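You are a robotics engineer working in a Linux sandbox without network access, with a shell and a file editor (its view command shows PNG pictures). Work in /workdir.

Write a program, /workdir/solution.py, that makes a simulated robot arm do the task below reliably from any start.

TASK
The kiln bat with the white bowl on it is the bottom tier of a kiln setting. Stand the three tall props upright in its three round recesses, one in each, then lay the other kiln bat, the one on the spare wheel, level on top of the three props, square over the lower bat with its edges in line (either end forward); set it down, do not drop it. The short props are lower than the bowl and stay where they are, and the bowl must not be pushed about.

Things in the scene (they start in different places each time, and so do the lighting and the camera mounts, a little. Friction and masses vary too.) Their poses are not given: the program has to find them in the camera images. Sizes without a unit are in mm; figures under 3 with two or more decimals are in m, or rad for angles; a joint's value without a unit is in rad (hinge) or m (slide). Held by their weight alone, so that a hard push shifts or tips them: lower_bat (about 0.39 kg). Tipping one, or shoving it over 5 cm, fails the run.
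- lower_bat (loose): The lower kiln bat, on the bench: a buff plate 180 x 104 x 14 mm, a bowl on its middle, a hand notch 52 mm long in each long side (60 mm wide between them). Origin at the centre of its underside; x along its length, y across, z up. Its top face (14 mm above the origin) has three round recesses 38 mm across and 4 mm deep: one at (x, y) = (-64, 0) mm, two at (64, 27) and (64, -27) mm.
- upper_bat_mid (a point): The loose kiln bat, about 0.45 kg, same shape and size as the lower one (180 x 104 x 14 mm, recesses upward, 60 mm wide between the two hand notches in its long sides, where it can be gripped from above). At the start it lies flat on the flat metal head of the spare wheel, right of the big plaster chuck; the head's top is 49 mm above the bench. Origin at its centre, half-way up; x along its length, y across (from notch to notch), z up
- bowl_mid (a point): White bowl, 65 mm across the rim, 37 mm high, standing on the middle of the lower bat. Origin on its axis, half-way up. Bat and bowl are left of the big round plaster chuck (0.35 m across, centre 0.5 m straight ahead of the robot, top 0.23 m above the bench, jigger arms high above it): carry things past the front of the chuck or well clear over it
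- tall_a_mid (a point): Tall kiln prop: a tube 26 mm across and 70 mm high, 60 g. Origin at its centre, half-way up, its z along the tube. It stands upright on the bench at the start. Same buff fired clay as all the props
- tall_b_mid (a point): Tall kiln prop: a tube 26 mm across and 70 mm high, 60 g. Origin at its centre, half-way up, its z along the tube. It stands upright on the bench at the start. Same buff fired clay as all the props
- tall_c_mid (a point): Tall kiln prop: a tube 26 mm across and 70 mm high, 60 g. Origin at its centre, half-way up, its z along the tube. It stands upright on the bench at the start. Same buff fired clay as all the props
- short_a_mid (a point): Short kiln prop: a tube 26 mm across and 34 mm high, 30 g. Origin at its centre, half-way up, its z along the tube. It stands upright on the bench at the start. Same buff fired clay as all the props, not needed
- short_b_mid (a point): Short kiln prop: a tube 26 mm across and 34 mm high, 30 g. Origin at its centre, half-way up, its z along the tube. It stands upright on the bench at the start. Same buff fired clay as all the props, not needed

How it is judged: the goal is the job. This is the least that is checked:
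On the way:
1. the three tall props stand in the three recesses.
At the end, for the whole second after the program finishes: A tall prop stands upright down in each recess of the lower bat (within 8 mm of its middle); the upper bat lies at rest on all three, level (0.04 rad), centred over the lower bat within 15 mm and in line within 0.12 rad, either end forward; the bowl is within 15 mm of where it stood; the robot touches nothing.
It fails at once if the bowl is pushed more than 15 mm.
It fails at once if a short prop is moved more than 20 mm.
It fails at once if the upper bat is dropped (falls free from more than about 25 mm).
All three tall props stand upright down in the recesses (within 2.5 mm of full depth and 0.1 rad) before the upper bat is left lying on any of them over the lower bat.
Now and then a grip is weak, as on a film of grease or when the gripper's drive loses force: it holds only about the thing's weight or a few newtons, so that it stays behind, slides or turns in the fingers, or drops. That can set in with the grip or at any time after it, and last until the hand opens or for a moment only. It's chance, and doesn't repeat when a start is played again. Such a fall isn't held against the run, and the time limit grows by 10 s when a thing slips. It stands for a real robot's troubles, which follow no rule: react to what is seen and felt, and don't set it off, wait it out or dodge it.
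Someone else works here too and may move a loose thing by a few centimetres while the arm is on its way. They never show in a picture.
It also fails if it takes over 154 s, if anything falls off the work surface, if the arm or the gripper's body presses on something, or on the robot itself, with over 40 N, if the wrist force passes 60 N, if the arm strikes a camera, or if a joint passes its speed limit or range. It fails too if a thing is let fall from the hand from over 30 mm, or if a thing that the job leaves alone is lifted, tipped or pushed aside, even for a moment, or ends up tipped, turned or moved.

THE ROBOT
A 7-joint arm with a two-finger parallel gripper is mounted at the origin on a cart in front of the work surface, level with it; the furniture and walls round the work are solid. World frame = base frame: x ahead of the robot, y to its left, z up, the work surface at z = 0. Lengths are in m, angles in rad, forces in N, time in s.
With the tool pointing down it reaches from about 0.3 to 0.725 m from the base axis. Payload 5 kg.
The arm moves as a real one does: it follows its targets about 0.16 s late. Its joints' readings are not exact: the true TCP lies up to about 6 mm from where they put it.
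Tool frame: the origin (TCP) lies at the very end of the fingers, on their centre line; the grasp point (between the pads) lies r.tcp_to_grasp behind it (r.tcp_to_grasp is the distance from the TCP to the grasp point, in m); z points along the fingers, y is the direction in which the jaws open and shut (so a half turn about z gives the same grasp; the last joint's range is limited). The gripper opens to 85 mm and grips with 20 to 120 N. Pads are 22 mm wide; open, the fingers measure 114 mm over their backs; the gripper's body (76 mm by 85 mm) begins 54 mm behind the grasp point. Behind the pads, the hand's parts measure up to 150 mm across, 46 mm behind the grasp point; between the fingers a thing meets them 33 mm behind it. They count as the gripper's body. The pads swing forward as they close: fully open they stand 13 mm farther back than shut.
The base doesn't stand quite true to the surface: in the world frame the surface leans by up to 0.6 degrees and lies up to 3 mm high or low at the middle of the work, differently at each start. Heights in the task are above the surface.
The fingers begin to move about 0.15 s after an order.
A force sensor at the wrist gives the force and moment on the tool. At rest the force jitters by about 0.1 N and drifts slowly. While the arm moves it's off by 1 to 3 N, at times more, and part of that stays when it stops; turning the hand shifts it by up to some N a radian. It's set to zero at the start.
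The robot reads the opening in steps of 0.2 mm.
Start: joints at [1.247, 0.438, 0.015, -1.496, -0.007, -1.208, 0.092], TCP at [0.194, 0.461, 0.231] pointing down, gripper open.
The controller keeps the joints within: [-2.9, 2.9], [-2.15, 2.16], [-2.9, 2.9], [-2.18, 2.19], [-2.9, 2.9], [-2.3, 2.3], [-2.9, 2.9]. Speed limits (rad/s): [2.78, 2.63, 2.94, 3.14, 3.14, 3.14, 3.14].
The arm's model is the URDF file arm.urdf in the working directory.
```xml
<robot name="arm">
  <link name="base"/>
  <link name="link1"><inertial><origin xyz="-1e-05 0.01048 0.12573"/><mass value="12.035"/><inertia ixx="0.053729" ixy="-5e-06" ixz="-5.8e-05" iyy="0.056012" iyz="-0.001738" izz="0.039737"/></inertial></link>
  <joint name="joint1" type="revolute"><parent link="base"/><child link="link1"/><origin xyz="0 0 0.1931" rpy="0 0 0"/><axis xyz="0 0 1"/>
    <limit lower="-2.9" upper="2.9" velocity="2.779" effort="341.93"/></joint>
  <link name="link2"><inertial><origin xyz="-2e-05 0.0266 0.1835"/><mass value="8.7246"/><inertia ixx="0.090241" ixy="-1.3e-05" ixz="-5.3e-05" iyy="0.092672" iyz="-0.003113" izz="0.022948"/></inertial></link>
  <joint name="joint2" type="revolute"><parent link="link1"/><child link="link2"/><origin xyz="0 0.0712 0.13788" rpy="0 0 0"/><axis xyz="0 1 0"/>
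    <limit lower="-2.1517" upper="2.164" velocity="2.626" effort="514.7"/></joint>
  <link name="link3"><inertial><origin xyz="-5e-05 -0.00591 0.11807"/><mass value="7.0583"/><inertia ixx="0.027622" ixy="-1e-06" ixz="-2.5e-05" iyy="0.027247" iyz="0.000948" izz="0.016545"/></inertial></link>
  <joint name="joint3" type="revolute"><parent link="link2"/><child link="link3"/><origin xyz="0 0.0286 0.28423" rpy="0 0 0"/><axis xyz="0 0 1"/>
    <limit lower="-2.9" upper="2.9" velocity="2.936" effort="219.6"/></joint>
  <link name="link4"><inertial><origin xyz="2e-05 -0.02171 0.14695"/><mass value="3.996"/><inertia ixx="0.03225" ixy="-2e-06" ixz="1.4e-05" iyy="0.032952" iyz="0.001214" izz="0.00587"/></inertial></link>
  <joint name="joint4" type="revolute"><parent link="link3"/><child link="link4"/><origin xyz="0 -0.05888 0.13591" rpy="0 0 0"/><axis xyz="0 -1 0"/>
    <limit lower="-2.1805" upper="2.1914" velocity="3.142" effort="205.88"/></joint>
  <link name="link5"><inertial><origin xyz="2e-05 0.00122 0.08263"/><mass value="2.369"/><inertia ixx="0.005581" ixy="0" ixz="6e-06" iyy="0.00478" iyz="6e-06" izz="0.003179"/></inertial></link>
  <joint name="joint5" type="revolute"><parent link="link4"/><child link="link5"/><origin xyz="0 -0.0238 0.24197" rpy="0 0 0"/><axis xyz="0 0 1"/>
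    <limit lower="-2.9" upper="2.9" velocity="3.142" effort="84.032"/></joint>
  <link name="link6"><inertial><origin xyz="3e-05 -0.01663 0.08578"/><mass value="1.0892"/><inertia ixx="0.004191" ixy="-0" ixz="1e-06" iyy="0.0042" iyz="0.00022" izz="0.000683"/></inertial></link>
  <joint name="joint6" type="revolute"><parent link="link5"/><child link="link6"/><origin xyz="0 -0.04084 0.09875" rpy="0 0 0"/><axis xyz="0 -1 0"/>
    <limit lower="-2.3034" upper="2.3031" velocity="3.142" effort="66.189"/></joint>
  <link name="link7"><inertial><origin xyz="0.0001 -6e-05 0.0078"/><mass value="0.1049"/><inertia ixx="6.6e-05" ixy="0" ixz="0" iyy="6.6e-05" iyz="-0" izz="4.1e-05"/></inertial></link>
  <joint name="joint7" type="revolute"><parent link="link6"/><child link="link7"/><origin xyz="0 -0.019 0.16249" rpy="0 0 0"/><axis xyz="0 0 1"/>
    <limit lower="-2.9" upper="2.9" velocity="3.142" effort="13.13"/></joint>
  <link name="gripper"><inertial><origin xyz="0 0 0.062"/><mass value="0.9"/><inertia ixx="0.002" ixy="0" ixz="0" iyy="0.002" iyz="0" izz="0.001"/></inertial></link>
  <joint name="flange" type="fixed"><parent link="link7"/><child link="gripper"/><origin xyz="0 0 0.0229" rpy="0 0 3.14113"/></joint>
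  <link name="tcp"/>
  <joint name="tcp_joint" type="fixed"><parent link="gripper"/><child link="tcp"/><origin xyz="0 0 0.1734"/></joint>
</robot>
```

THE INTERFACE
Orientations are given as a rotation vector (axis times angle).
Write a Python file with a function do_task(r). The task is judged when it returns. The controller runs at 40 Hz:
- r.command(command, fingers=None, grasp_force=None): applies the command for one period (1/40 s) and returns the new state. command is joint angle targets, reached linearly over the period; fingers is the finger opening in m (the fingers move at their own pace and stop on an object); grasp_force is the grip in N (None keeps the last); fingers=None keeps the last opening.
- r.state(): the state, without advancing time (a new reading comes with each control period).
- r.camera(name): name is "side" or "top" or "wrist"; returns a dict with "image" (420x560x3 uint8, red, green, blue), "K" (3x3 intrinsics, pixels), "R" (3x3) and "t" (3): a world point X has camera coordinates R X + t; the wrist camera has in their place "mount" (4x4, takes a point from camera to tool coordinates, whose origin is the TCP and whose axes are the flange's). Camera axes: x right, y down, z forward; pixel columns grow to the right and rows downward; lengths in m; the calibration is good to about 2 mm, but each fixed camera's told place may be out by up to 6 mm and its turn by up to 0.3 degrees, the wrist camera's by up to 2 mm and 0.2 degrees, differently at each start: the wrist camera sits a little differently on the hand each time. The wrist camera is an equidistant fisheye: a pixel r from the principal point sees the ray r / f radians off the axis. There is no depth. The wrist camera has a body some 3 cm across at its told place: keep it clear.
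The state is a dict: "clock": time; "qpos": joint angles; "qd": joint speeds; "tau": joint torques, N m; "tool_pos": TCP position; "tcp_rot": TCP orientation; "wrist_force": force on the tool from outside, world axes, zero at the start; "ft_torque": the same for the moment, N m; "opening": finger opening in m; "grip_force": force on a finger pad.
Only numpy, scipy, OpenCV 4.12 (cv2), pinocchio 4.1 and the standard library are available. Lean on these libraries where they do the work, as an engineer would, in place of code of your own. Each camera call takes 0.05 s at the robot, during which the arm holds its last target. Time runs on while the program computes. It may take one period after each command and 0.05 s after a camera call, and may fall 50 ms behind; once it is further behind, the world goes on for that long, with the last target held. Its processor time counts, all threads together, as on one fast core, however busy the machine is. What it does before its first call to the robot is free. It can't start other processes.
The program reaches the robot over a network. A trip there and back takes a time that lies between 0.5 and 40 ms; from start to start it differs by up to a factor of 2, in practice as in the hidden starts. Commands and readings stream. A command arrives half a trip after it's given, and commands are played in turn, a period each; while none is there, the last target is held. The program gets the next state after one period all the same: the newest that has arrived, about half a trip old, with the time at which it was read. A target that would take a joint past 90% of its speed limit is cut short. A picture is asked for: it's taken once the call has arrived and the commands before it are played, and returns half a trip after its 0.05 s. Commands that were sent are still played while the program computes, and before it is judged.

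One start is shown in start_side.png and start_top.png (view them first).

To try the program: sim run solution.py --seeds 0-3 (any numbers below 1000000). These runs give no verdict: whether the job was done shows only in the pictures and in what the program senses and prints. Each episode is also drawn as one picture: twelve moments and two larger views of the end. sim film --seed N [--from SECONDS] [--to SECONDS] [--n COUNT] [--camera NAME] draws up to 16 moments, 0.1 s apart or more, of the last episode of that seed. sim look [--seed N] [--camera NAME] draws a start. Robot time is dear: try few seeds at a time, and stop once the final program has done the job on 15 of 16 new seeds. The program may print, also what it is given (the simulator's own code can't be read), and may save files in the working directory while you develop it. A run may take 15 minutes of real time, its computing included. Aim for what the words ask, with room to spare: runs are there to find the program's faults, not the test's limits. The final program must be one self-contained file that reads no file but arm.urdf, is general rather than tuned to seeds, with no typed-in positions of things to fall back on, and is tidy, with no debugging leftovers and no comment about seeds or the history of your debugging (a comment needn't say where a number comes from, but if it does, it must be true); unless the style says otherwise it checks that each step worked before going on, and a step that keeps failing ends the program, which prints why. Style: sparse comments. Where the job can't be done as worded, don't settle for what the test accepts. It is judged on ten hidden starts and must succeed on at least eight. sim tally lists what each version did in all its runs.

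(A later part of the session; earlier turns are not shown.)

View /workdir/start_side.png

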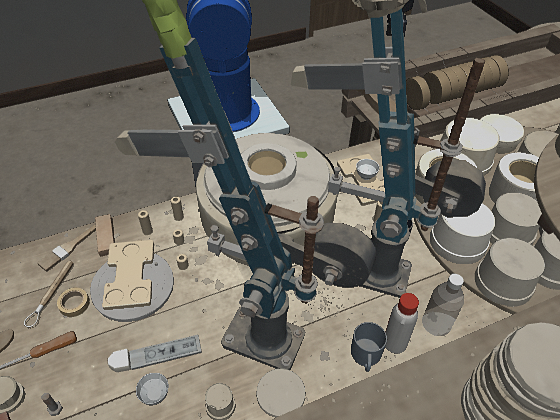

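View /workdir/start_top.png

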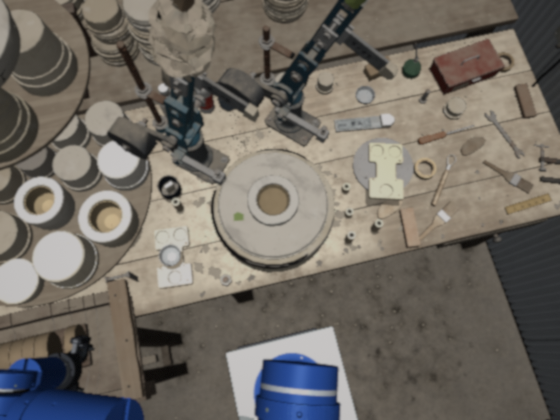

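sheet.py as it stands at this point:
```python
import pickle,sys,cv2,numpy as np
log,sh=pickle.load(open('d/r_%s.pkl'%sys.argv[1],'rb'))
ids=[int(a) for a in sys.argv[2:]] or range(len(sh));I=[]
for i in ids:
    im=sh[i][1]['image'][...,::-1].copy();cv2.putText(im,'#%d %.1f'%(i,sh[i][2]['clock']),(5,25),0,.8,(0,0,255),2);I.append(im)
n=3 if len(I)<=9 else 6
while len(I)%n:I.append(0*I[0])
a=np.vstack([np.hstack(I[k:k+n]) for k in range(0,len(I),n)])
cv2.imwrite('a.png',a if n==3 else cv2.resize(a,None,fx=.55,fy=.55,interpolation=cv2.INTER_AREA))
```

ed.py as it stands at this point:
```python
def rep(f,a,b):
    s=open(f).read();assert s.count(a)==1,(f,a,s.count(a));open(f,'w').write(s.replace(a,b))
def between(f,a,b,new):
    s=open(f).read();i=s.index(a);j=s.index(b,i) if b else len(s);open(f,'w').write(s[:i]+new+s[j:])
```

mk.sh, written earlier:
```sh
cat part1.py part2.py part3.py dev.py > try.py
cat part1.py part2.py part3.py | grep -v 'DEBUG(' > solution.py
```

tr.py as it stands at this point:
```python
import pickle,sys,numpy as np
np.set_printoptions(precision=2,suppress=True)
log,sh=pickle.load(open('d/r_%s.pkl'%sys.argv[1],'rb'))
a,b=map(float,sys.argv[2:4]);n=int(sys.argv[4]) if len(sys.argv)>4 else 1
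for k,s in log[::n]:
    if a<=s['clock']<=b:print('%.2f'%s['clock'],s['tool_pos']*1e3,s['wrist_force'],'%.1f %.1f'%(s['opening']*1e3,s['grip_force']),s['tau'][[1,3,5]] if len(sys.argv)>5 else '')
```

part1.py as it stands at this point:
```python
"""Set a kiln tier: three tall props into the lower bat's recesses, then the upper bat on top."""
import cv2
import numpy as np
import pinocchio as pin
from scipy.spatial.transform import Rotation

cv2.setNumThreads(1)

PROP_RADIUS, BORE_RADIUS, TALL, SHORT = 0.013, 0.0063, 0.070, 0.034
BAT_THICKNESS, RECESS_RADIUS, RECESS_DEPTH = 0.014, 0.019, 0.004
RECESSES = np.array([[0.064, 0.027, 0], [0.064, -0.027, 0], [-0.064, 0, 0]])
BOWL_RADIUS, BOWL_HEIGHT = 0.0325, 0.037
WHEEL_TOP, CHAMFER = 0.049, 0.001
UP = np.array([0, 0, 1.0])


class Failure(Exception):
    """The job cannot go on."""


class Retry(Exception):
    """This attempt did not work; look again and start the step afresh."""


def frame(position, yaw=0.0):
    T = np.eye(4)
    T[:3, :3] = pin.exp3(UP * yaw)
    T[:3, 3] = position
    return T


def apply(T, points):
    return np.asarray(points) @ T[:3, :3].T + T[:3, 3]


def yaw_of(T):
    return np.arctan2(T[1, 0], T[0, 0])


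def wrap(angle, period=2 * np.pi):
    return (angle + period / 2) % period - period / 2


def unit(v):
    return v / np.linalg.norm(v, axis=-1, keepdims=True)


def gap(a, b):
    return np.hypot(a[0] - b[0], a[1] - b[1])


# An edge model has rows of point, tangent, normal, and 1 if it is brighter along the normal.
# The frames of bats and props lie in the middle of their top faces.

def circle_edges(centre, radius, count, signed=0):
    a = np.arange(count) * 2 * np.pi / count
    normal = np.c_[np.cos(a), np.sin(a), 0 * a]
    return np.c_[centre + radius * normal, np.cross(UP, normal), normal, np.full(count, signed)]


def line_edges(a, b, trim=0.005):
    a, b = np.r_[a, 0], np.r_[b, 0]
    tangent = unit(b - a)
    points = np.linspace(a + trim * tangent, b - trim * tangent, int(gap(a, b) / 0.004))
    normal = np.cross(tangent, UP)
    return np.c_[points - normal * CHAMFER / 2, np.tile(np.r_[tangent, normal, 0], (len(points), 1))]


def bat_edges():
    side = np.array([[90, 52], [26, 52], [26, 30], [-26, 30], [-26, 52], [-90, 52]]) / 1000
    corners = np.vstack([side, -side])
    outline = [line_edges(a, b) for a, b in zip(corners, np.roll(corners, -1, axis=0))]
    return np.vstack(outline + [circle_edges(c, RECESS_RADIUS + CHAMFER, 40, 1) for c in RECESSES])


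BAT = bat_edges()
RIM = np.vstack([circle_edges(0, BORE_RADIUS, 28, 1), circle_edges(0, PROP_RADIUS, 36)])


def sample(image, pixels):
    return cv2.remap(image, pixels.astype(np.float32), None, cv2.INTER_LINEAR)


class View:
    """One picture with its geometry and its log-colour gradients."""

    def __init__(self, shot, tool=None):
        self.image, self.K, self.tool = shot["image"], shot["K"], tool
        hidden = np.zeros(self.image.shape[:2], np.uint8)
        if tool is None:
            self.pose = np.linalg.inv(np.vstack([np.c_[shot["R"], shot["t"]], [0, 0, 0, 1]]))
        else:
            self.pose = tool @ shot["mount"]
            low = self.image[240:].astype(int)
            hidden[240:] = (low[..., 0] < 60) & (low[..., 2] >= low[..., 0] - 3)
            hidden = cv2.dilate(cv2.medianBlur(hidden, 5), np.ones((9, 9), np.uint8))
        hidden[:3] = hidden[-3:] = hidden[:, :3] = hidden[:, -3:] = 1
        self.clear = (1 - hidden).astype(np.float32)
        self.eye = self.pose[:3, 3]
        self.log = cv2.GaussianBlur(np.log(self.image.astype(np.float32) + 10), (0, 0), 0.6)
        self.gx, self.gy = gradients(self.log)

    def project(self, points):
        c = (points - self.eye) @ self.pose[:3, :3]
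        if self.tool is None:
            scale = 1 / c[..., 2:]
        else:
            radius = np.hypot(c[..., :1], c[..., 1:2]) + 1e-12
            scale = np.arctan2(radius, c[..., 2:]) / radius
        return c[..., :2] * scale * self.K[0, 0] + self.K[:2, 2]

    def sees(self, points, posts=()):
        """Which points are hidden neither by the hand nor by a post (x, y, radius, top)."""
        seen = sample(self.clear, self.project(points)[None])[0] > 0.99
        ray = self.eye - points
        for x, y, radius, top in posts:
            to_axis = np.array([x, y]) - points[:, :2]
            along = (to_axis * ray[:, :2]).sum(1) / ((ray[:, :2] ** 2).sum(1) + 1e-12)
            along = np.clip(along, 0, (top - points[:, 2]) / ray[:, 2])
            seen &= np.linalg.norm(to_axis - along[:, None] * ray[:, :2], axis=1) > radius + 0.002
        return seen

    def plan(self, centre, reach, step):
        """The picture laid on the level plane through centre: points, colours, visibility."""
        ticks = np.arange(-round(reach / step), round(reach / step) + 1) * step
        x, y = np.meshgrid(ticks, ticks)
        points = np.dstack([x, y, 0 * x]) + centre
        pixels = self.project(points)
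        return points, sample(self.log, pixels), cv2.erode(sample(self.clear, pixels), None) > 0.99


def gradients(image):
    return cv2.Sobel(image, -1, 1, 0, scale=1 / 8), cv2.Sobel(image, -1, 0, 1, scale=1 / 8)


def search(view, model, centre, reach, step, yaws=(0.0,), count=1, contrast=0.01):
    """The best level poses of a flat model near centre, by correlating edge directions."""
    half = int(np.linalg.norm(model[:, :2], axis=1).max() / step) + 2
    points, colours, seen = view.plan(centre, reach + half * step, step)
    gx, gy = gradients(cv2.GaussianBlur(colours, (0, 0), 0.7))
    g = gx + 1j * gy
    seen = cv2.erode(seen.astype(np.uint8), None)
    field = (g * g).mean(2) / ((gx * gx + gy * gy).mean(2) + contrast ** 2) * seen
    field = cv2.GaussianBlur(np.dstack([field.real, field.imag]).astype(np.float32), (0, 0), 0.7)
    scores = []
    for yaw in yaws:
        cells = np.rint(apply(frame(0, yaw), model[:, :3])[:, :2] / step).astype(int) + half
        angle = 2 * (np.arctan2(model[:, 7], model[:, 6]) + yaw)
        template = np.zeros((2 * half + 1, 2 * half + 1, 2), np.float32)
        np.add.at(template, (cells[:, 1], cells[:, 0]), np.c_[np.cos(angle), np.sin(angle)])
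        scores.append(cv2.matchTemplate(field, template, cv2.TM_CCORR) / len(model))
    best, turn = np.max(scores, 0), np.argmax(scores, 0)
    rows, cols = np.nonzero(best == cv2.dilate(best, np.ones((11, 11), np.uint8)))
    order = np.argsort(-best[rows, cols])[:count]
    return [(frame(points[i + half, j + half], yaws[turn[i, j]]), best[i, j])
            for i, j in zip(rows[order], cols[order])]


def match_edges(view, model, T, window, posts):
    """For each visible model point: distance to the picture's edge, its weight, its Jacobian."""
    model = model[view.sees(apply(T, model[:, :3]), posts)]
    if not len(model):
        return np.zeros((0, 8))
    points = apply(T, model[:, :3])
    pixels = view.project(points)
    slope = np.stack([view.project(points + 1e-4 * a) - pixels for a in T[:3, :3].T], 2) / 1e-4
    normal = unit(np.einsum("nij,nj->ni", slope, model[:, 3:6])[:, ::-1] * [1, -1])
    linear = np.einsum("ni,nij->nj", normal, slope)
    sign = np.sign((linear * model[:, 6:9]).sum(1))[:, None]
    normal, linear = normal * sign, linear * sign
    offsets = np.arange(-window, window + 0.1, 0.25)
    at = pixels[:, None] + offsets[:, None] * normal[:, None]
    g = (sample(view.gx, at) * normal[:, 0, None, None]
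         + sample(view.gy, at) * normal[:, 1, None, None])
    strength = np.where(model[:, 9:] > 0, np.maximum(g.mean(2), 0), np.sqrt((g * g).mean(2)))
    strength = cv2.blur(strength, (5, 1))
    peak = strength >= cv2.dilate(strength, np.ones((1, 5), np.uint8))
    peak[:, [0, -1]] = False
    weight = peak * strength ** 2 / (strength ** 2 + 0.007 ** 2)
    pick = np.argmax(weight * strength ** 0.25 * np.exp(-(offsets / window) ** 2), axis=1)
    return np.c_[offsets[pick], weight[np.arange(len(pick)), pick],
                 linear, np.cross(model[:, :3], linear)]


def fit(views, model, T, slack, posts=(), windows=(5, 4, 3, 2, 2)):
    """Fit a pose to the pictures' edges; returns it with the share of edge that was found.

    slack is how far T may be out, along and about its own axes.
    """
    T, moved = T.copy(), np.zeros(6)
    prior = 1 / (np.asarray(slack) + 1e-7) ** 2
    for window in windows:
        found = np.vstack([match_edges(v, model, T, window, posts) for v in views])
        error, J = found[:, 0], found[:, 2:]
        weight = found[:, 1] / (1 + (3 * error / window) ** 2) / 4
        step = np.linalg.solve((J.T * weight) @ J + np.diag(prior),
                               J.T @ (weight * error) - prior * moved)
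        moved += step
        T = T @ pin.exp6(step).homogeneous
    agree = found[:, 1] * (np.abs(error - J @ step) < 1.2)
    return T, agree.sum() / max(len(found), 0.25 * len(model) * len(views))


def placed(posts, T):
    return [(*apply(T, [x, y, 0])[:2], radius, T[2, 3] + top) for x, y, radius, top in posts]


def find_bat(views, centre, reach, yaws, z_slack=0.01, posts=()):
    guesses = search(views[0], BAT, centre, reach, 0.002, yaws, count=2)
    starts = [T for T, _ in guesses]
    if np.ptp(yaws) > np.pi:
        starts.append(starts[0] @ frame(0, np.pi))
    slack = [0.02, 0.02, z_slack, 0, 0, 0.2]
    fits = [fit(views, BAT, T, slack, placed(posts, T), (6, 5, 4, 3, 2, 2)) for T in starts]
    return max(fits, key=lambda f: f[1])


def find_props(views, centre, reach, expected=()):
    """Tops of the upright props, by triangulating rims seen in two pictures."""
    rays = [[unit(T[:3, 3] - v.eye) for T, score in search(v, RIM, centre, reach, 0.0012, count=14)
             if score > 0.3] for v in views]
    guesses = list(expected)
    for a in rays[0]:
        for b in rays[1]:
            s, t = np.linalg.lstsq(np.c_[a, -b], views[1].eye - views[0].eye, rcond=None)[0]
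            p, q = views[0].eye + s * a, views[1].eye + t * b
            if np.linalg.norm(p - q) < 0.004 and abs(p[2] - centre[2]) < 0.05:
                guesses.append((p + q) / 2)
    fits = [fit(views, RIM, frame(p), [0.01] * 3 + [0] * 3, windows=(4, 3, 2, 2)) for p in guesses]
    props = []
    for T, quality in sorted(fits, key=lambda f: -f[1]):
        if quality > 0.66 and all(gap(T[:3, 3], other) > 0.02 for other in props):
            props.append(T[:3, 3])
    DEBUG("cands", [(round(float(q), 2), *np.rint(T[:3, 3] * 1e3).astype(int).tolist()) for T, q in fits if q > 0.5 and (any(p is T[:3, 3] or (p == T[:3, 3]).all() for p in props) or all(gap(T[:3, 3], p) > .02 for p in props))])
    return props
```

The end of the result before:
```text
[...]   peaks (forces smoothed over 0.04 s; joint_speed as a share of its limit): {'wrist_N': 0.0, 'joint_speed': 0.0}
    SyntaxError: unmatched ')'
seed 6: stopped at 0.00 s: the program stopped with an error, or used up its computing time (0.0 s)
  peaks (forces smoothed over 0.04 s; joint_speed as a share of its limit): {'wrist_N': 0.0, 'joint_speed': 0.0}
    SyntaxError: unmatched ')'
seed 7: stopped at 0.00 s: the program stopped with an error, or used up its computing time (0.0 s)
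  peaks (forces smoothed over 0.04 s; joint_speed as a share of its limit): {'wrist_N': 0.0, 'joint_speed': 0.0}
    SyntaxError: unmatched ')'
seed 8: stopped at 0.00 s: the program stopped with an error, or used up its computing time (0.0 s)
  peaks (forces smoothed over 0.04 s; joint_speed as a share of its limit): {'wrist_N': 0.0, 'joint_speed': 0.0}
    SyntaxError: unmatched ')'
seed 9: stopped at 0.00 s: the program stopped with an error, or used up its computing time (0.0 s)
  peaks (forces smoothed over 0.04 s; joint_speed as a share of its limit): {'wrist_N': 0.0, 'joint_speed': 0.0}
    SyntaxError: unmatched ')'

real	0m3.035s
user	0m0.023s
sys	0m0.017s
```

```bash
cd /workdir; python3 -m py_compile try.py; grep -n 'LEFT, RIGHT\|^class \|^def \|    def ' try.py | tail -45; tail -25 part1.py | cut -c1-150
```

```text
292:    def __init__(self, robot):
303:    def tool(self):
308:    def solve(self, pose, q):
320:    def send(self, pose):
332:    def hold(self, seconds):
336:    def settle(self):
343:    def move(self, *goals, speed=0.5, bump=15.0):
366:    def shifted(self, dz):
369:    def touch(self, travel, force, speed=0.005):
381:    def lift_off(self, height):
397:    def grip(self, width):
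415:    def look(self):
422:LEFT, RIGHT = 1, -1
445:class Job:
446:    def __init__(self, robot):
458:    def spot_bat(self, top, side, height):
466:    def posts(self, but=None):
476:    def travel(self, goal):
483:        def at(pose, z):
486:        def level(a, b, z):
503:    def best_yaw(self, position, opening, wanted, but=None):
512:    def on_lower(self):
518:    def survey(self, side):
534:    def seated(self, prop, recess):
538:    def set_props(self):
543:        for side in (LEFT, RIGHT):
556:    def track_prop(self, view, top, reach):
566:    def pick_prop(self, top, side):
594:    def check_grip(self, view, model):
599:    def holding(self, position, yaw):
606:    def track_lower(self, view):
619:    def place_prop(self, recess):
623:        def above(height):
642:    def leaning(self, position, yaw):
650:    def pick_bat(self):
681:    def lay_bat(self):
684:        def above(height, back=0.0):
700:def do_task(r):
720:class Rec:
721:    def __init__(s, r): s.r=r; s.log=[]; s.shots=[]; s.tcp_to_grasp=r.tcp_to_grasp
722:    def state(s): return s.r.state()
723:    def command(s, q, **k):
725:    def camera(s, n):
727:def DEBUG(*a): print('%.1f #%d'%(REC.state()['clock'],len(REC.shots)-1),*[round(float(x),4) if isinstance(x,(float,np.floating)) else (x.round(1) if isinstance(x,np.ndarray) and np.abs(x).max()>.8 else x) for x in a])
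729:def do_task(r):
    if np.ptp(yaws) > np.pi:
        starts.append(starts[0] @ frame(0, np.pi))
    slack = [0.02, 0.02, z_slack, 0, 0, 0.2]
    fits = [fit(views, BAT, T, slack, placed(posts, T), (6, 5, 4, 3, 2, 2)) for T in starts]
    return max(fits, key=lambda f: f[1])


def find_props(views, centre, reach, expected=()):
    """Tops of the upright props, by triangulating rims seen in two pictures."""
    rays = [[unit(T[:3, 3] - v.eye) for T, score in search(v, RIM, centre, reach, 0.0012, count=14)
             if score > 0.3] for v in views]
    guesses = list(expected)
    for a in rays[0]:
        for b in rays[1]:
            s, t = np.linalg.lstsq(np.c_[a, -b], views[1].eye - views[0].eye, rcond=None)[0]
            p, q = views[0].eye + s * a, views[1].eye + t * b
            if np.linalg.norm(p - q) < 0.004 and abs(p[2] - centre[2]) < 0.05:
                guesses.append((p + q) / 2)
    fits = [fit(views, RIM, frame(p), [0.01] * 3 + [0] * 3, windows=(4, 3, 2, 2)) for p in guesses]
    props = []
    for T, quality in sorted(fits, key=lambda f: -f[1]):
        if quality > 0.66 and all(gap(T[:3, 3], other) > 0.02 for other in props):
            props.append(T[:3, 3])
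    DEBUG("cands", [(round(float(q), 2), *np.rint(T[:3, 3] * 1e3).astype(int).tolist()) for T, q in fits if q > 0.5 and (any(p is T[:3, 3] or (p == T[
    return props
  File "try.py", line 390
    self, opening):
                 ^
SyntaxError: unmatched ')'
```

```bash
cd /workdir; sed -i 's/^self, opening):/    def open(self, opening):/' part2.py; echo 'python3 -m py_compile try.py solution.py' >> mk.sh; sh mk.sh && sim run try.py --seeds 2-5 > o.txt; cut -c1-200 o.txt | grep -E 'seed|peaks|RETRY|upper|at bat|touch|id |Error|grip 0.0[56]'
```

```text
seed 2: stopped at 42.97 s: the force at the wrist passed 60 N (42.97 s, 1.26 s of it while the program computed)
  peaks (forces smoothed over 0.04 s; joint_speed as a share of its limit): {'wrist_N': 62.41, 'joint_speed': 0.67}; upsets: ['tall_a was moved 19 mm at 9.7 s']
    22.7 #10 touch True [ 0.3 -0.4 -3.8] [-1.8 -1.1 14.9]
    id 72961
seed 3: ran (81.59 s, 1.97 s of it while the program computed)
  peaks (forces smoothed over 0.04 s; joint_speed as a share of its limit): {'wrist_N': 21.8, 'joint_speed': 0.7}; upsets: ['tall_a was moved 25 mm at 2.1 s']
    14.1 #8 touch True [0.2 0.6 1.6] [-3.2  2.1 16.4]
    36.4 #18 touch True [-0.1579  0.2491 -0.4531] [-2.8  0.  15.2]
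    59.5 #28 touch True [-0.0126  0.3176 -0.6624] [-3.2  0.1 21.6]
    67.2 #31 upper [ 0.5541 -0.4347  0.0586] -0.1388 0.9178 -0.06
    68.3 #32 upper [ 0.5538 -0.4347  0.0588] -0.1388 0.927 -0.14
    69.7 #32 at bat [0.6352 0.5689 0.0597]
    70.4 #32 grip 0.0593 23.6121
    78.2 #35 touch True [ 0.2 -0.1  3.7] [-2.7 -2.3 16.1]
    id 19683
seed 4: ran (13.74 s, 0.76 s of it while the program computed)
  peaks (forces smoothed over 0.04 s; joint_speed as a share of its limit): {'wrist_N': 5.66, 'joint_speed': 0.59}
    10.5 #6 RETRY the load slipped out of the fingers
    id 67298
seed 5: ran (91.59 s, 2.07 s of it while the program computed)
  peaks (forces smoothed over 0.04 s; joint_speed as a share of its limit): {'wrist_N': 21.67, 'joint_speed': 0.69}
    22.6 #10 touch True [ 0.1 -0.5 -3.3] [-1.5 -0.5 13.3]
    45.5 #20 touch True [-0.1  0.  -3.2] [-3.5 -1.6 16. ]
    69.1 #30 touch True [ 0.6 -0.6 -1.8] [-1.  -0.7 21.8]
    77.2 #33 upper [ 0.5422 -0.4181  0.0558] -0.3394 0.9289 0.0
    78.2 #34 upper [ 0.542  -0.4183  0.0559] -0.3378 0.9156 -0.06
    79.6 #34 at bat [ 0.0807 -0.1018  0.4075]
    80.4 #34 grip 0.0595 24.3121
    88.2 #37 touch True [0.1 0.2 3.5] [-1.8 -1.2 13.8]
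    id 23094
seed 2 drawn, picture: /workdir/pics/film_25_2.png
seed 3 drawn, picture: /workdir/pics/film_25_3.png
seed 4 drawn, picture: /workdir/pics/film_25_4.png
seed 5 drawn, picture: /workdir/pics/film_25_5.png
```

```bash
cd /workdir; grep -B14 'id 72961' o.txt | cut -c1-200; python3 tr.py 72961 42.4 43 2;  grep -B12 'id 67298' o.txt| cut -c1-200; python3 tr.py 67298 8 10.7 3; grep -B8 'id 19683' o.txt; python3 sheet.py 19683 32 33 34 35 36; cp a.png b.png; python3 sheet.py 67298 5 6 7 8
```

View /workdir/a.png

View /workdir/b.png

```text
    27.5 #12 lower [0.4294 0.2552 0.0124] -0.4024 0.8826
    27.5 #12 on lower []
    32.6 #14 cands [(0.68, 404, -366, 59), (0.72, 469, -299, 59), (0.74, 534, -308, 29)]
    32.6 #14 yaw -1.894 -1.894 0.0132
    34.4 #15 prop [ 0.407  -0.3624  0.0589] [ 3.1  3.1 -0. ] 0.8647
    35.9 #16 stereo [-0.1  0.1  1.4] 0.7122
    36.6 #16 grip 0.0253 21.3374
    37.0 #17 prop [ 0.4072 -0.3619  0.0603] [0.3199 0.4533 0.    ] 0.8023
    37.0 #17 held [-0.001  -0.0001 -0.0311]
    37.0 #17 inhand [ 1.  -0.2  1.6 -1.1  2.3  0. ] 0.8642 21.338 [-1.1  0.8  7.4]
    38.1 #18 inhand [ 0.8 -0.2  0.9 -0.7  1.3  0. ] 0.8919 44.1158 [-0.6  0.1 -0.9]
    38.1 #18 yaw -0.4024 -0.4024 0.0207
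    42.4 #19 inhand [ 1.1 -0.2  1.4 -4.4  6.1  0. ] 0.8603 44.4838 [-0.2808 -0.1399 -0.1646]
    42.4 #19 lower [-1.7  1.3  0. ] -0.0002 0.9064 0.8975
    id 72961
42.47 [499.42 255.24 132.31] [-0.46 -0.07 -0.31] 24.8 44.5 
42.52 [499.46 255.25 132.3 ] [-0.23 -0.3  -0.19] 24.8 44.5 
42.57 [499.7  255.4  132.23] [-0.7  -0.41 -0.28] 24.8 44.5 
42.62 [500.42 255.84 131.97] [-0.66 -0.49 -0.62] 24.8 44.5 
42.67 [501.41 256.44 131.4 ] [-0.53 -0.71 -0.37] 24.8 44.5 
42.72 [502.31 256.99 130.41] [-0.45  0.04  0.01] 24.8 44.5 
42.77 [502.52 257.12 128.29] [-0.2   0.18  0.16] 24.8 44.5 
42.82 [502.13 256.89 124.64] [ 0.01 -0.2   0.28] 24.8 44.5 
42.87 [501.54 256.53 119.31] [ 0.02 -0.43  0.28] 24.8 44.5 
42.92 [501.16 256.16 112.59] [-6.73 -5.81 74.36] 25.1 54.0 
    3.7 #2 lower [0.4559 0.2651 0.0103] -0.4122 0.912
    3.7 #2 on lower []
    3.7 #2 yaw 0.2 0.0 0.003
    6.2 #3 prop [0.6081 0.214  0.0662] [-1.4  0.2  0. ] 0.9401
    7.7 #4 stereo [0.4 0.1 1.1] 0.7735
    8.5 #4 grip 0.0253 21.8263
    8.9 #5 prop [0.6084 0.2136 0.0673] [-0.0148 -0.5201  0.    ] 0.9209
    8.9 #5 held [ 0.0002 -0.     -0.0308]
    8.9 #5 inhand [ 0.2 -0.   0.4  0.3 30.8  0. ] 0.838 1.2927 [ 0.1072  0.234  -0.2325]
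    9.9 #6 inhand [ -0.1  -0.7   0.5  -0.  -26.3   0.2] 0.4077 1.2982 [-0.0499  0.397  -0.2082]
    9.9 #6 yaw -0.4122 -0.4122 0.0207
    10.5 #6 RETRY the load slipped out of the fingers
    id 67298
8.01 [608.56 212.68  36.54] [-0.14  0.47  0.02] 39.4 0.0 
8.08 [608.56 212.68  36.53] [-0.01  0.48 -0.01] 35.9 0.0 
8.16 [608.56 212.67  36.53] [ 0.04  0.59 -0.16] 32.2 0.0 
8.23 [608.55 212.68  36.53] [ 0.06  0.35 -0.07] 28.5 0.0 
8.31 [608.49 213.    36.59] [ 0.33 -0.45  3.59] 25.3 21.6 
8.38 [608.38 213.3   36.58] [ 0.63 -0.83  5.29] 25.3 21.6 
8.46 [608.34 213.42  36.58] [ 0.31 -0.81  5.67] 25.3 21.6 
8.53 [608.28 213.47  36.53] [0.12 0.24 0.58] 25.3 21.8 
8.61 [608.27 213.5   36.53] [ 0.1   0.53 -0.18] 25.8 2.5 
8.68 [608.26 213.52  36.53] [0.   0.49 0.14] 25.8 1.4 
8.76 [608.26 213.52  36.53] [-0.01  0.36 -0.09] 25.8 1.3 
8.91 [608.26 213.52  36.53] [0.05 0.54 0.02] 25.8 1.3 
8.98 [608.26 213.52  36.53] [-0.17  0.33 -0.31] 25.8 1.3 
9.06 [608.26 213.52  36.53] [ 0.    0.53 -0.11] 25.8 1.3 
9.13 [608.26 213.52  36.53] [ 0.2   0.54 -0.12] 25.8 1.3 
9.21 [608.26 213.52  36.53] [0.04 0.46 0.15] 25.8 1.3 
9.28 [607.4  213.16  36.53] [ 0.55  0.53 -0.39] 25.8 1.3 
9.36 [605.88 212.51  36.98] [ 0.33  0.41 -0.01] 25.8 1.3 
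9.43 [605.35 212.44  38.87] [-0.21  0.66 -0.54] 25.8 1.2 
9.51 [605.25 213.08  41.59] [-0.19  0.15 -0.13] 25.8 1.1 
9.58 [606.28 213.88  44.64] [0.14 0.28 0.42] 25.8 1.1 
9.66 [607.38 214.36  47.  ] [0.3  0.2  0.35] 25.8 1.0 
9.73 [607.82 214.54  48.06] [-0.07  0.22  0.09] 25.8 1.2 
9.81 [607.75 214.51  48.2 ] [ 0.3   0.2  -0.29] 25.8 1.3 
9.97 [607.73 214.5   48.3 ] [ 0.2   0.03 -0.13] 25.8 1.3 
10.04 [607.8  214.53  48.37] [-0.17  0.32 -0.27] 25.8 1.3 
10.12 [607.7  214.5   48.44] [ 0.16  0.41 -0.42] 25.8 1.3 
10.19 [607.18 214.28  49.18] [-0.09  0.74 -0.72] 25.8 1.3 
10.27 [606.53 214.01  52.74] [-0.08  0.8  -1.36] 25.8 1.3 
10.34 [606.21 213.86  60.83] [-0.07  0.2  -1.84] 25.8 1.3 
10.42 [606.45 213.96  74.1 ] [-0.47  1.11 -1.49] 23.6 0.0 
10.49 [606.88 214.14  91.68] [-0.65 -0.04 -1.3 ] 11.6 0.0 
10.57 [607.82 214.52 112.01] [-0.07 -0.04  0.26] 0.7 0.0 
10.64 [610.55 215.68 128.62] [-0.01  0.12  1.68] 0.0 0.0 
    68.3 #32 upper [ 0.5538 -0.4347  0.0588] -0.1388 0.927 -0.14
    69.7 #32 at bat [0.6352 0.5689 0.0597]
    70.4 #32 grip 0.0593 23.6121
    70.8 #33 held [ 0.0021  0.0002 -0.015 ] 0.8251
    70.8 #33 inhand [ -0.1  -0.   -0.6  -0.1 -10.9  -0.2] 0.804 23.6129 [-1.3  0.1 15.9]
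    71.9 #34 inhand [ 0.1 -0.2  0.7 -3.9 44.7  3.2] 0.8941 90.6127 [ 0.   0.1 -5.1]
    76.2 #35 inhand [ 0.1  0.2 -2.2  2.7 16.2 -0.5] 0.8578 90.6626 [ 0.4  0.  -4.6]
    78.2 #35 touch True [ 0.2 -0.1  3.7] [-2.7 -2.3 16.1]
    id 19683
```

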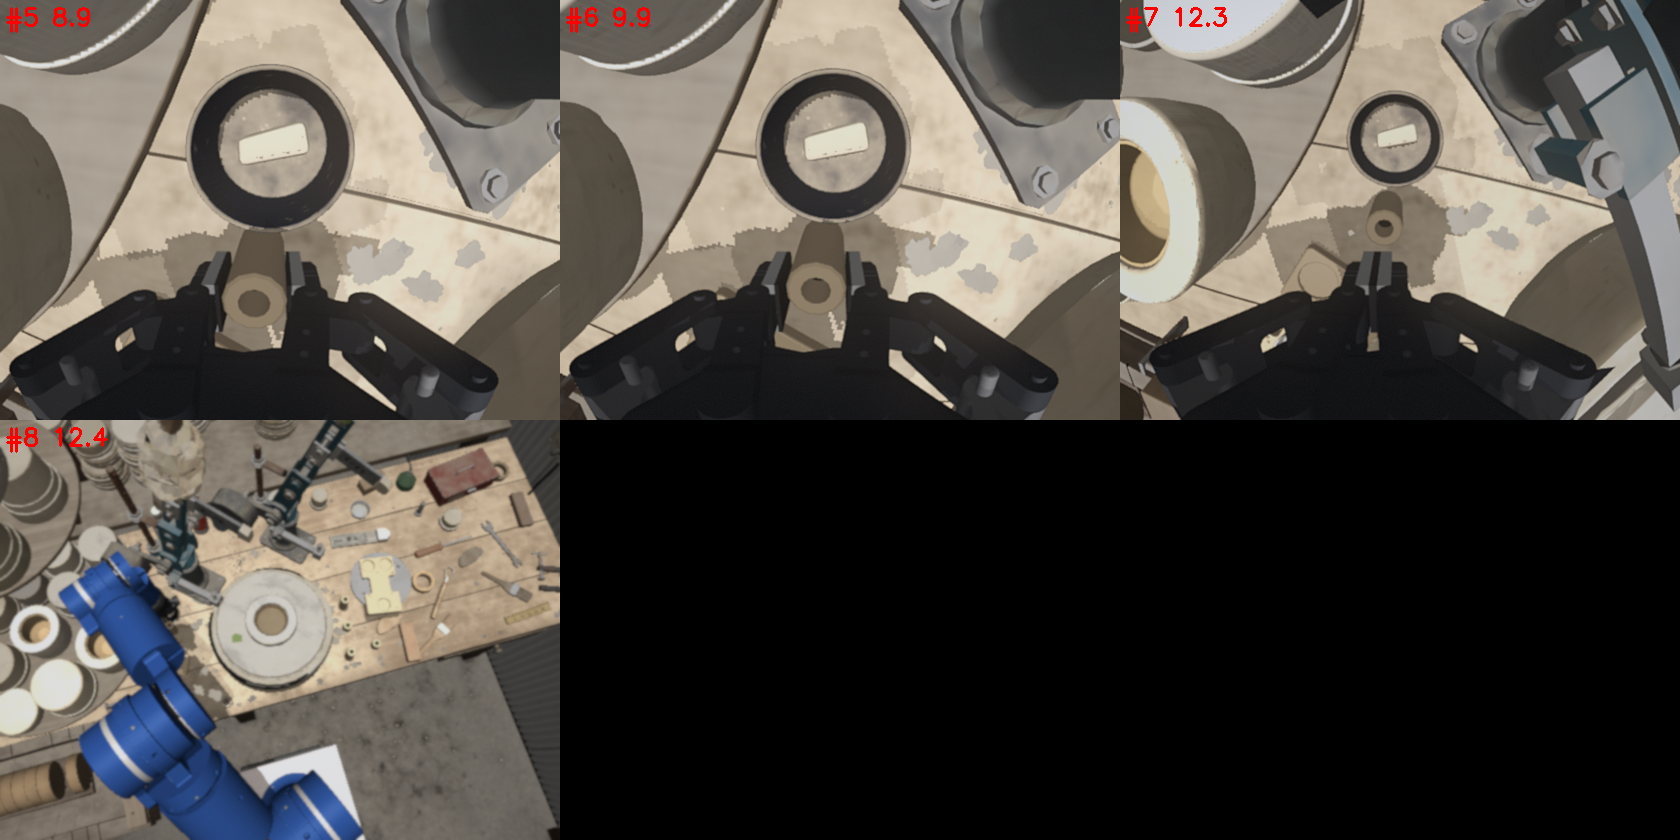

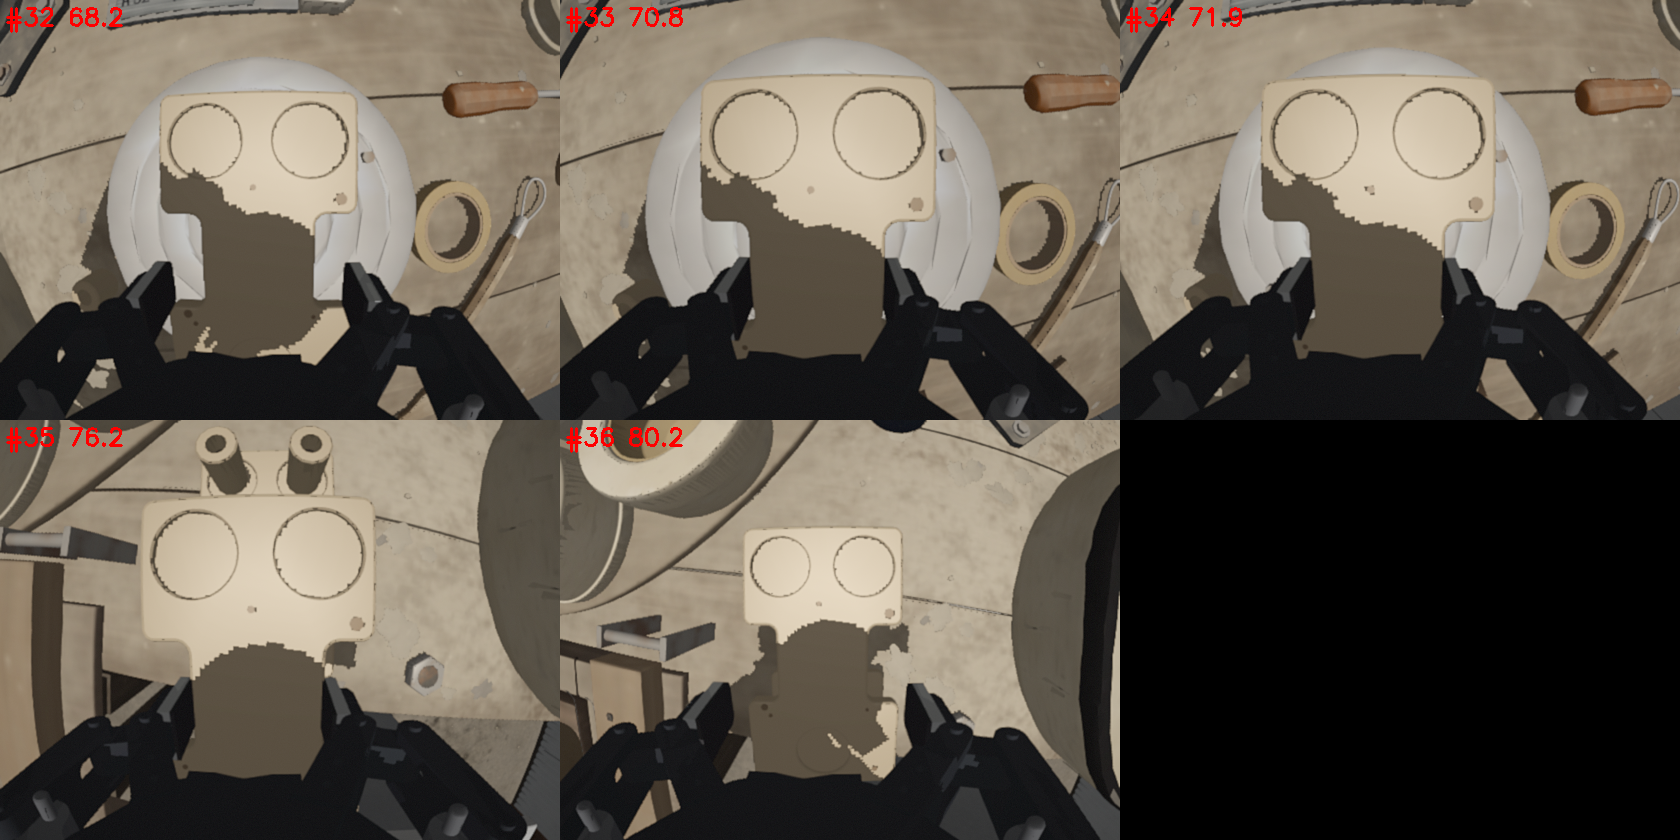

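```bash
cd /workdir; python3 - <<'E'
from ed import *
between('part1.py','def find_props',None,'''def triangulate(views, points):
    """Where the two sight lines through the points meet, and by how much they miss."""
    (a, b), (p, q) = [unit(p - v.eye) for v, p in zip(views, points)], [v.eye for v in views]
    s, t = np.linalg.lstsq(np.c_[a, -b], q - p, rcond=None)[0]
    return (p + s * a + q + t * b) / 2, np.linalg.norm(p + s * a - q - t * b)


def fit_rim(view, top):
    T, quality = fit([view], RIM, frame(top), [0.005, 0.005, 0, 0, 0, 0], windows=(4, 3, 2, 2))
    return T[:3, 3], quality


def find_props(views, centre, reach, expected=()):
    """Tops of the upright props, by triangulating rims seen in two pictures."""
    rims = [[T[:3, 3] for T, score in search(v, RIM, centre, reach, 0.0012, count=14) if score > 0.3]
            for v in views]
    pairs = [triangulate(views, (a, b)) for a in rims[0] for b in rims[1]]
    guesses = [p for p, miss in pairs if miss < 0.005 and abs(p[2] - centre[2]) < 0.05]
    found = []
    for guess in guesses + list(expected):
        tops, qualities = zip(*[fit_rim(v, guess) for v in views])
        top, miss = triangulate(views, tops)
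        if miss < 0.005 and min(qualities) > 0.45:
            found.append((np.mean(qualities), top))
    props = []
    for quality, top in sorted(found, key=lambda f: -f[0]):
        if all(gap(top, other) > 0.02 for other in props): DEBUG("cand", quality, top * 1e3)
        if quality > 0.66 and all(gap(top, other) > 0.02 for other in props):
            props.append(top)
    return props
''')
E
cat > t3.py <<'E'
import pickle,glob,time,sys
L=[];DEBUG=lambda n,q,t:L.append('%.2f:%d,%d,%d'%(q,*t))
exec(open('part1.py').read())
def V(c,s):
    T=np.eye(4);T[:3,:3]=pin.exp3(s['tcp_rot']);T[:3,3]=s['tool_pos'];return View(c,T)
for f in sorted(glob.glob('d/r_*')):
    log,sh=pickle.load(open(f,'rb'));print(f)
    ids=[i for i,(n,c,s) in enumerate(sh) if n=='wrist' and abs(s['tool_pos'][2]-.21)<.004]
    for i in ids[::2]:
        v=[V(*sh[k][1:]) for k in(i,i+1)];y=v[0].eye[1];L.clear();find_props(v,np.array([.5,y,.052]),.19);print('  ',i,*L)
E
python3 t3.py
```

```text
d/r_13181.pkl
   1 0.87:608,203,65 0.68:671,83,13
   9 0.82:481,338,76 0.71:672,82,11
   11 0.92:538,-294,27 0.83:381,-273,69 0.80:458,-303,30 0.74:400,-358,69 0.55:702,-234,35
   19 0.80:481,338,75 0.75:509,289,75
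   21 0.91:538,-295,28 0.85:381,-273,69 0.81:458,-303,30
   29 0.90:384,250,78 0.77:481,338,77 0.74:509,289,75 0.64:669,85,16
   35 0.86:384,250,78 0.79:481,338,75 0.77:509,289,74 0.62:673,81,8
   41 0.86:384,250,78 0.78:481,338,75 0.76:509,289,74 0.63:671,83,12 0.53:665,85,4
d/r_19683.pkl
   1 0.86:585,235,67 0.63:672,84,15
   9 0.71:481,290,75 0.70:675,82,10
   11 0.87:458,-301,64 0.83:396,-361,61 0.83:534,-299,26 0.74:380,-277,26
   19 0.76:488,235,77 0.74:481,290,76 0.67:675,81,10 0.50:658,213,34
   21 0.85:535,-299,25 0.82:458,-301,64 0.68:381,-279,32 0.55:705,-233,31
   29 0.85:358,245,74 0.75:488,235,78 0.72:482,290,77 0.65:669,86,18
d/r_23094.pkl
   1 0.69:607,205,30
   3 0.84:379,-273,60 0.82:546,-312,61 0.79:460,-305,62 0.72:393,-359,27
   11 0.78:522,292,76 0.70:607,205,30
   13 0.88:379,-273,61 0.82:460,-305,62 0.79:393,-359,27
   21 0.95:509,236,77 0.72:522,292,75 0.71:608,205,29
   23 0.84:380,-273,61 0.72:394,-358,28
   31 0.95:509,235,78 0.87:522,291,78 0.84:392,288,78 0.66:606,205,32 0.53:448,277,22
d/r_67298.pkl
   1 0.97:609,213,66 0.60:674,84,12 0.55:649,218,48
d/r_72961.pkl
   1 0.88:604,204,31 0.56:354,115,22 0.52:685,222,54
   3 0.73:381,-275,66 0.72:533,-308,30 0.64:467,-300,67 0.60:389,-355,68
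   11 0.88:605,204,29 0.67:675,80,11 0.66:500,252,80 0.58:353,115,22
   13 0.67:467,-300,67 0.66:404,-365,63 0.64:532,-308,32
d/r_85117.pkl
   1 0.78:599,200,33 0.52:683,230,53
   3 0.86:466,-301,68 0.85:544,-299,29 0.84:386,-284,69 0.81:393,-364,68
   11 0.81:513,245,79 0.78:600,200,32
   13 0.85:544,-299,30 0.83:386,-284,69 0.80:466,-301,69
   21 0.84:487,196,80 0.81:600,200,32 0.79:513,245,79
   23 0.87:544,-299,29 0.79:466,-301,68
   31 0.88:488,197,81 0.87:387,282,82 0.80:599,200,34 0.79:513,245,80
   37 0.87:487,196,81 0.84:386,281,82 0.84:514,245,79 0.79:600,200,32
   43 0.86:488,196,81 0.84:386,281,82 0.83:514,245,78 0.79:600,200,32
```

```bash
cd /workdir; cat > t4.py <<'E'
exec(open('t3.py').read().split('for f in')[0])
rows=[]
for f,i,ps in[('72961',13,[(467,-300,63),(404,-365,63),(532,-308,28)]),('72961',3,[(381,-275,63),(467,-300,63),(389,-356,63)]),('13181',21,[(538,-295,28),(381,-273,69),(458,-303,30)]),('19683',19,[(488,235,77),(481,290,76),(675,81,10)])]:
    log,sh=pickle.load(open('d/r_%s.pkl'%f,'rb'));row=[]
    for p in ps:
      for k in(i,i+1):
        v=V(*sh[k][1:]);t,q=fit_rim(v,np.array(p)/1e3)
        x,y=np.meshgrid(*[np.arange(-140,140)*.00018]*2)
        im=cv2.remap(v.image,v.project(np.dstack([x,y,0*x])+t).astype('f'),None,cv2.INTER_CUBIC)[...,::-1].copy()
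        for P in RIM:cv2.circle(im,(round(P[0]/.00018+140),round(P[1]/.00018+140)),1,(0,0,255),-1)
        cv2.putText(im,'%.2f'%q,(5,20),0,.6,(0,0,255));row.append(im)
    rows.append(np.hstack(row))
cv2.imwrite('a.png',np.vstack(rows))
E
python3 t4.py
```

View /workdir/a.png

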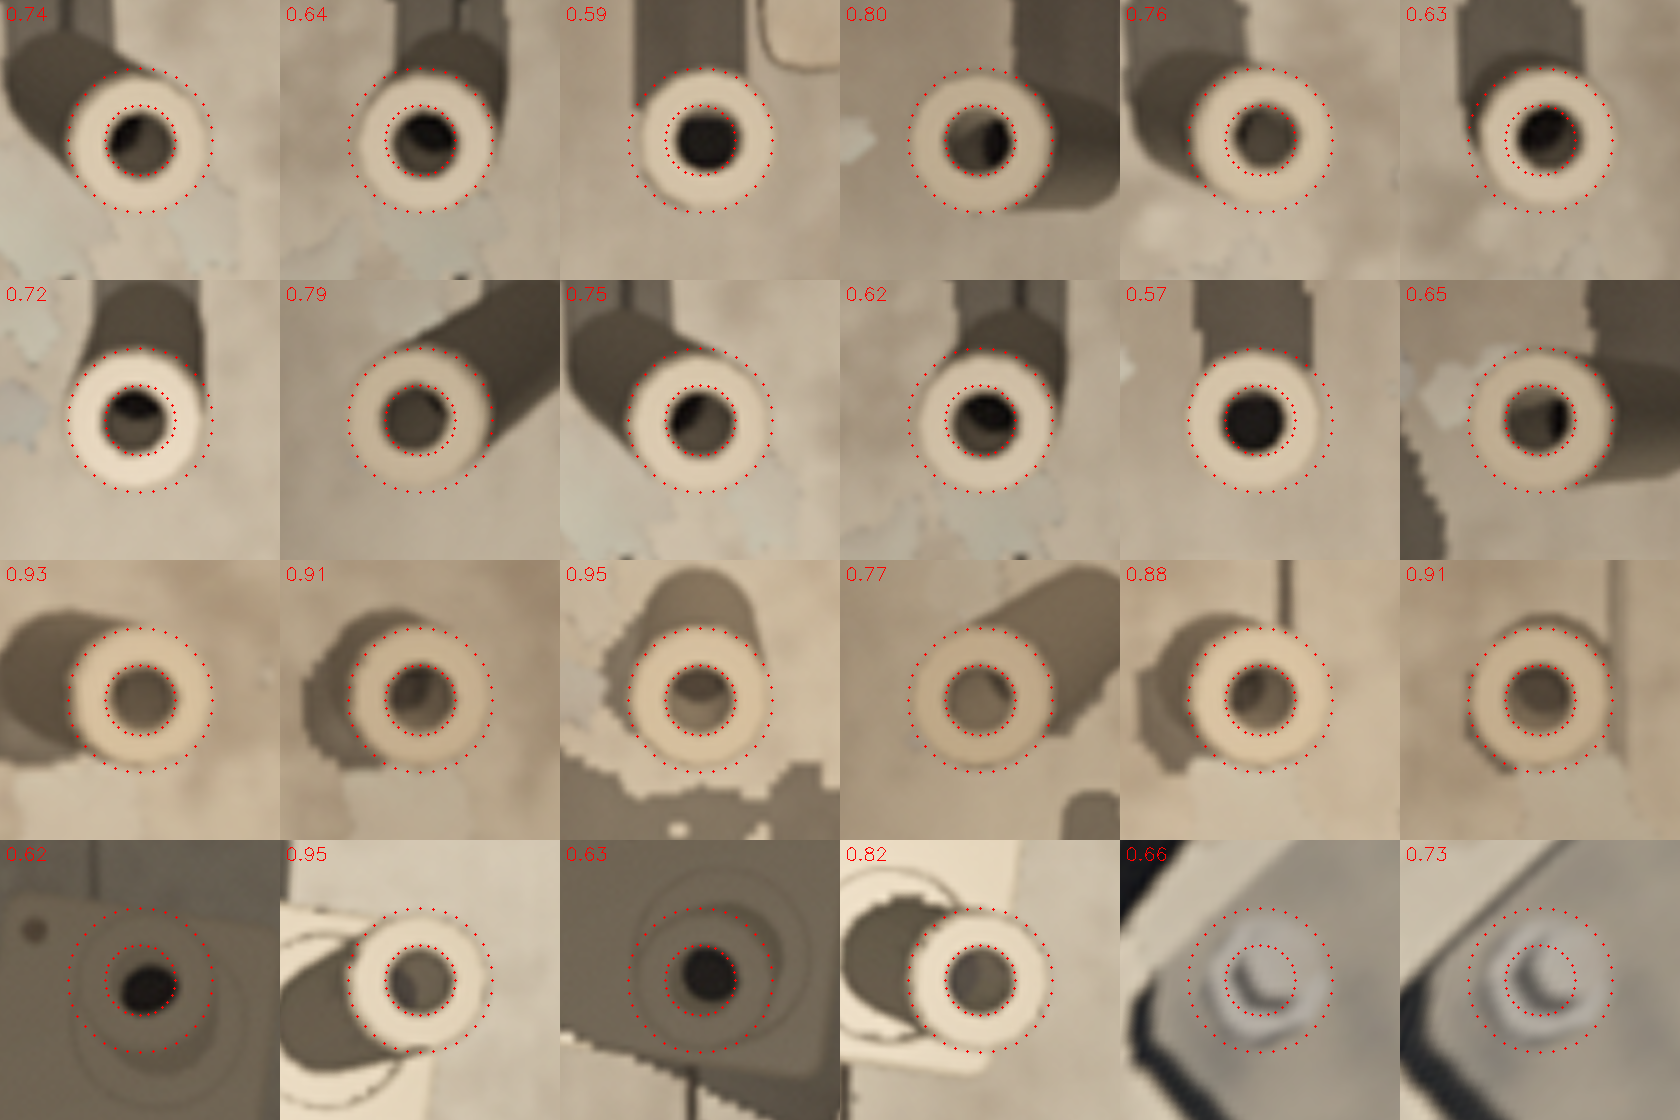

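```bash
cd /workdir; python3 - <<'E'
from ed import *
rep('part1.py','''        self.log = cv2.GaussianBlur(np.log(self.image.astype(np.float32) + 10), (0, 0), 0.6)
        self.gx, self.gy = gradients(self.log)''','''        self.colour = cv2.GaussianBlur(self.image.astype(np.float32) + 10, (0, 0), 0.6)
        self.log = np.log(self.colour)
        self.gx, self.gy = gradients(self.colour)''')
rep('part1.py','its log-colour gradients','its colour gradients')
rep('part1.py','''    strength = np.where(''','''    g /= sample(view.colour, at).mean(1, keepdims=True) + 1
    strength = np.where(''')
rep('part1.py','circle_edges(0, PROP_RADIUS, 36)','circle_edges(0, PROP_RADIUS - CHAMFER / 2, 36)')
rep('part1.py','def find_props','''def bore_contrast(view, top):
    """How much brighter the rim is than the bore, in red."""
    rim, bore = [sample(view.log, view.project(circle_edges(top, r, 12)[None, :, :3]))[..., 0].mean()
                 for r in (0.0095, 0.003)]
    return rim - bore


def find_props''')
rep('part1.py','''found.append((np.mean(qualities), top))''','''found.append((np.mean(qualities), top)); CC[top.tobytes()]=[bore_contrast(v,t) for v,t in zip(views,tops)]''')
rep('part1.py','DEBUG("cand", quality, top * 1e3)','DEBUG("cand", quality, [*top * 1e3,*CC[top.tobytes()]])')
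rep('t3.py',"%d,%d,%d'","%d,%d,%d(%.2f %.2f)'");rep('t3.py','L=[];','CC={};L=[];')
E
python3 t3.py
```

```text
d/r_13181.pkl
   1 0.88:608,203,65(0.63 0.62) 0.73:672,83,11(0.15 0.11)
   9 0.90:481,338,76(0.67 0.67)
   11 0.94:538,-295,29(0.74 0.83) 0.92:381,-273,67(0.67 0.49) 0.91:458,-303,29(0.82 0.75) 0.91:400,-359,67(0.84 0.70) 0.50:696,-236,43(0.20 -0.51)
   19 0.94:481,338,75(0.68 0.68) 0.84:508,289,75(0.82 0.64) 0.72:674,81,10(0.11 0.13)
   21 0.94:458,-303,29(0.82 0.75) 0.94:538,-295,29(0.74 0.83) 0.92:381,-273,67(0.67 0.50)
   29 0.94:384,250,77(0.53 0.47) 0.94:481,338,76(0.68 0.67) 0.88:508,289,76(0.63 0.81) 0.68:670,84,14(0.14 0.11) 0.52:647,218,49(0.05 0.12)
   35 0.96:481,338,75(0.68 0.67) 0.94:384,250,78(0.53 0.47) 0.85:508,289,74(0.64 0.81) 0.67:675,80,7(0.13 0.11) 0.51:648,218,46(0.05 0.12)
   41 0.93:384,250,77(0.54 0.47) 0.93:481,338,74(0.68 0.67) 0.87:509,289,74(0.64 0.81) 0.72:672,82,12(0.12 0.09)
d/r_19683.pkl
   1 0.95:585,235,67(0.68 0.82) 0.70:674,82,12(0.15 0.10) 0.54:648,222,48(0.05 0.13)
   9 0.81:481,290,74(0.90 0.82) 0.64:675,82,11(0.10 0.14)
   11 0.96:396,-362,62(0.62 0.88) 0.90:458,-300,63(0.44 0.92) 0.89:534,-299,26(0.69 0.58) 0.86:380,-277,27(0.67 0.89)
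   19 0.82:482,290,73(0.87 0.82) 0.77:488,235,76(0.87 0.81) 0.65:675,81,11(0.11 0.15)
   21 0.88:535,-299,26(0.69 0.59) 0.85:458,-300,63(0.44 0.91) 0.85:380,-277,27(0.67 0.89)
   29 0.84:359,245,75(0.66 0.81) 0.79:482,290,74(0.82 0.85) 0.77:488,235,76(0.80 0.84) 0.65:670,85,18(0.14 0.09)
d/r_23094.pkl
   1 0.88:606,205,32(0.97 1.04)
   3 0.98:393,-359,25(0.95 1.17) 0.94:380,-273,62(0.95 1.04) 0.93:546,-312,60(0.90 0.94) 0.86:460,-305,60(0.93 0.98)
   11 0.90:606,205,31(1.04 0.97) 0.80:522,292,76(1.01 0.94)
   13 0.94:393,-359,26(0.98 1.15) 0.93:380,-273,62(0.93 1.04) 0.92:460,-305,61(0.93 0.97)
   21 0.91:509,236,78(0.97 0.98) 0.88:522,292,76(1.01 0.94) 0.78:605,205,33(1.04 0.96)
   23 0.95:393,-359,26(0.92 1.13) 0.89:380,-273,62(0.93 1.04)
   31 0.89:509,235,78(1.00 0.96) 0.88:391,288,78(1.00 0.85) 0.87:522,292,77(0.93 1.00) 0.77:604,205,36(0.96 1.03)
d/r_67298.pkl
   1 0.99:609,214,66(0.82 0.82) 0.63:671,85,16(0.16 0.11)
d/r_72961.pkl
   1 0.88:603,205,32(0.81 1.00) 0.62:355,118,30(0.14 0.20)
   3 0.97:535,-307,26(0.97 1.54) 0.90:380,-275,64(1.35 0.97) 0.86:467,-299,62(1.25 1.51) 0.79:388,-356,65(1.73 1.13)
   11 0.88:604,205,31(1.00 0.81) 0.86:500,252,79(1.73 1.18) 0.68:675,80,12(0.09 0.13) 0.59:355,117,29(0.20 0.15)
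   13 0.98:535,-307,26(0.98 1.56) 0.89:404,-365,62(1.66 1.24) 0.85:467,-299,62(1.25 1.50)
d/r_85117.pkl
   1 0.92:599,200,34(0.63 0.73) 0.67:674,81,17(0.11 0.06)
   3 0.92:386,-284,69(0.61 0.17) 0.91:466,-301,68(0.41 0.70) 0.90:544,-299,30(0.69 0.58) 0.89:392,-364,67(1.09 0.88)
   11 0.93:599,200,33(0.71 0.63) 0.86:514,245,79(1.07 0.76)
   13 0.92:544,-299,29(0.68 0.60) 0.92:386,-284,68(0.61 0.16) 0.92:466,-301,68(0.43 0.70)
   21 0.92:599,200,33(0.72 0.63) 0.91:513,245,79(1.11 0.75) 0.90:487,197,81(0.50 0.62) 0.69:675,80,14(0.09 0.11) 0.47:648,213,54(0.29 0.04)
   23 0.93:544,-299,29(0.69 0.60) 0.89:466,-301,68(0.42 0.70)
   31 0.95:387,282,82(1.30 0.76) 0.93:599,200,35(0.63 0.74) 0.88:488,197,81(0.61 0.53) 0.83:514,245,79(0.76 1.08)
   37 0.92:599,200,33(0.62 0.71) 0.91:386,281,81(1.26 0.76) 0.91:488,196,81(0.61 0.48) 0.86:514,245,78(0.77 1.08)
   43 0.95:599,200,33(0.62 0.71) 0.91:386,281,82(1.24 0.76) 0.90:514,245,78(0.77 1.08) 0.89:488,196,81(0.61 0.49)
```

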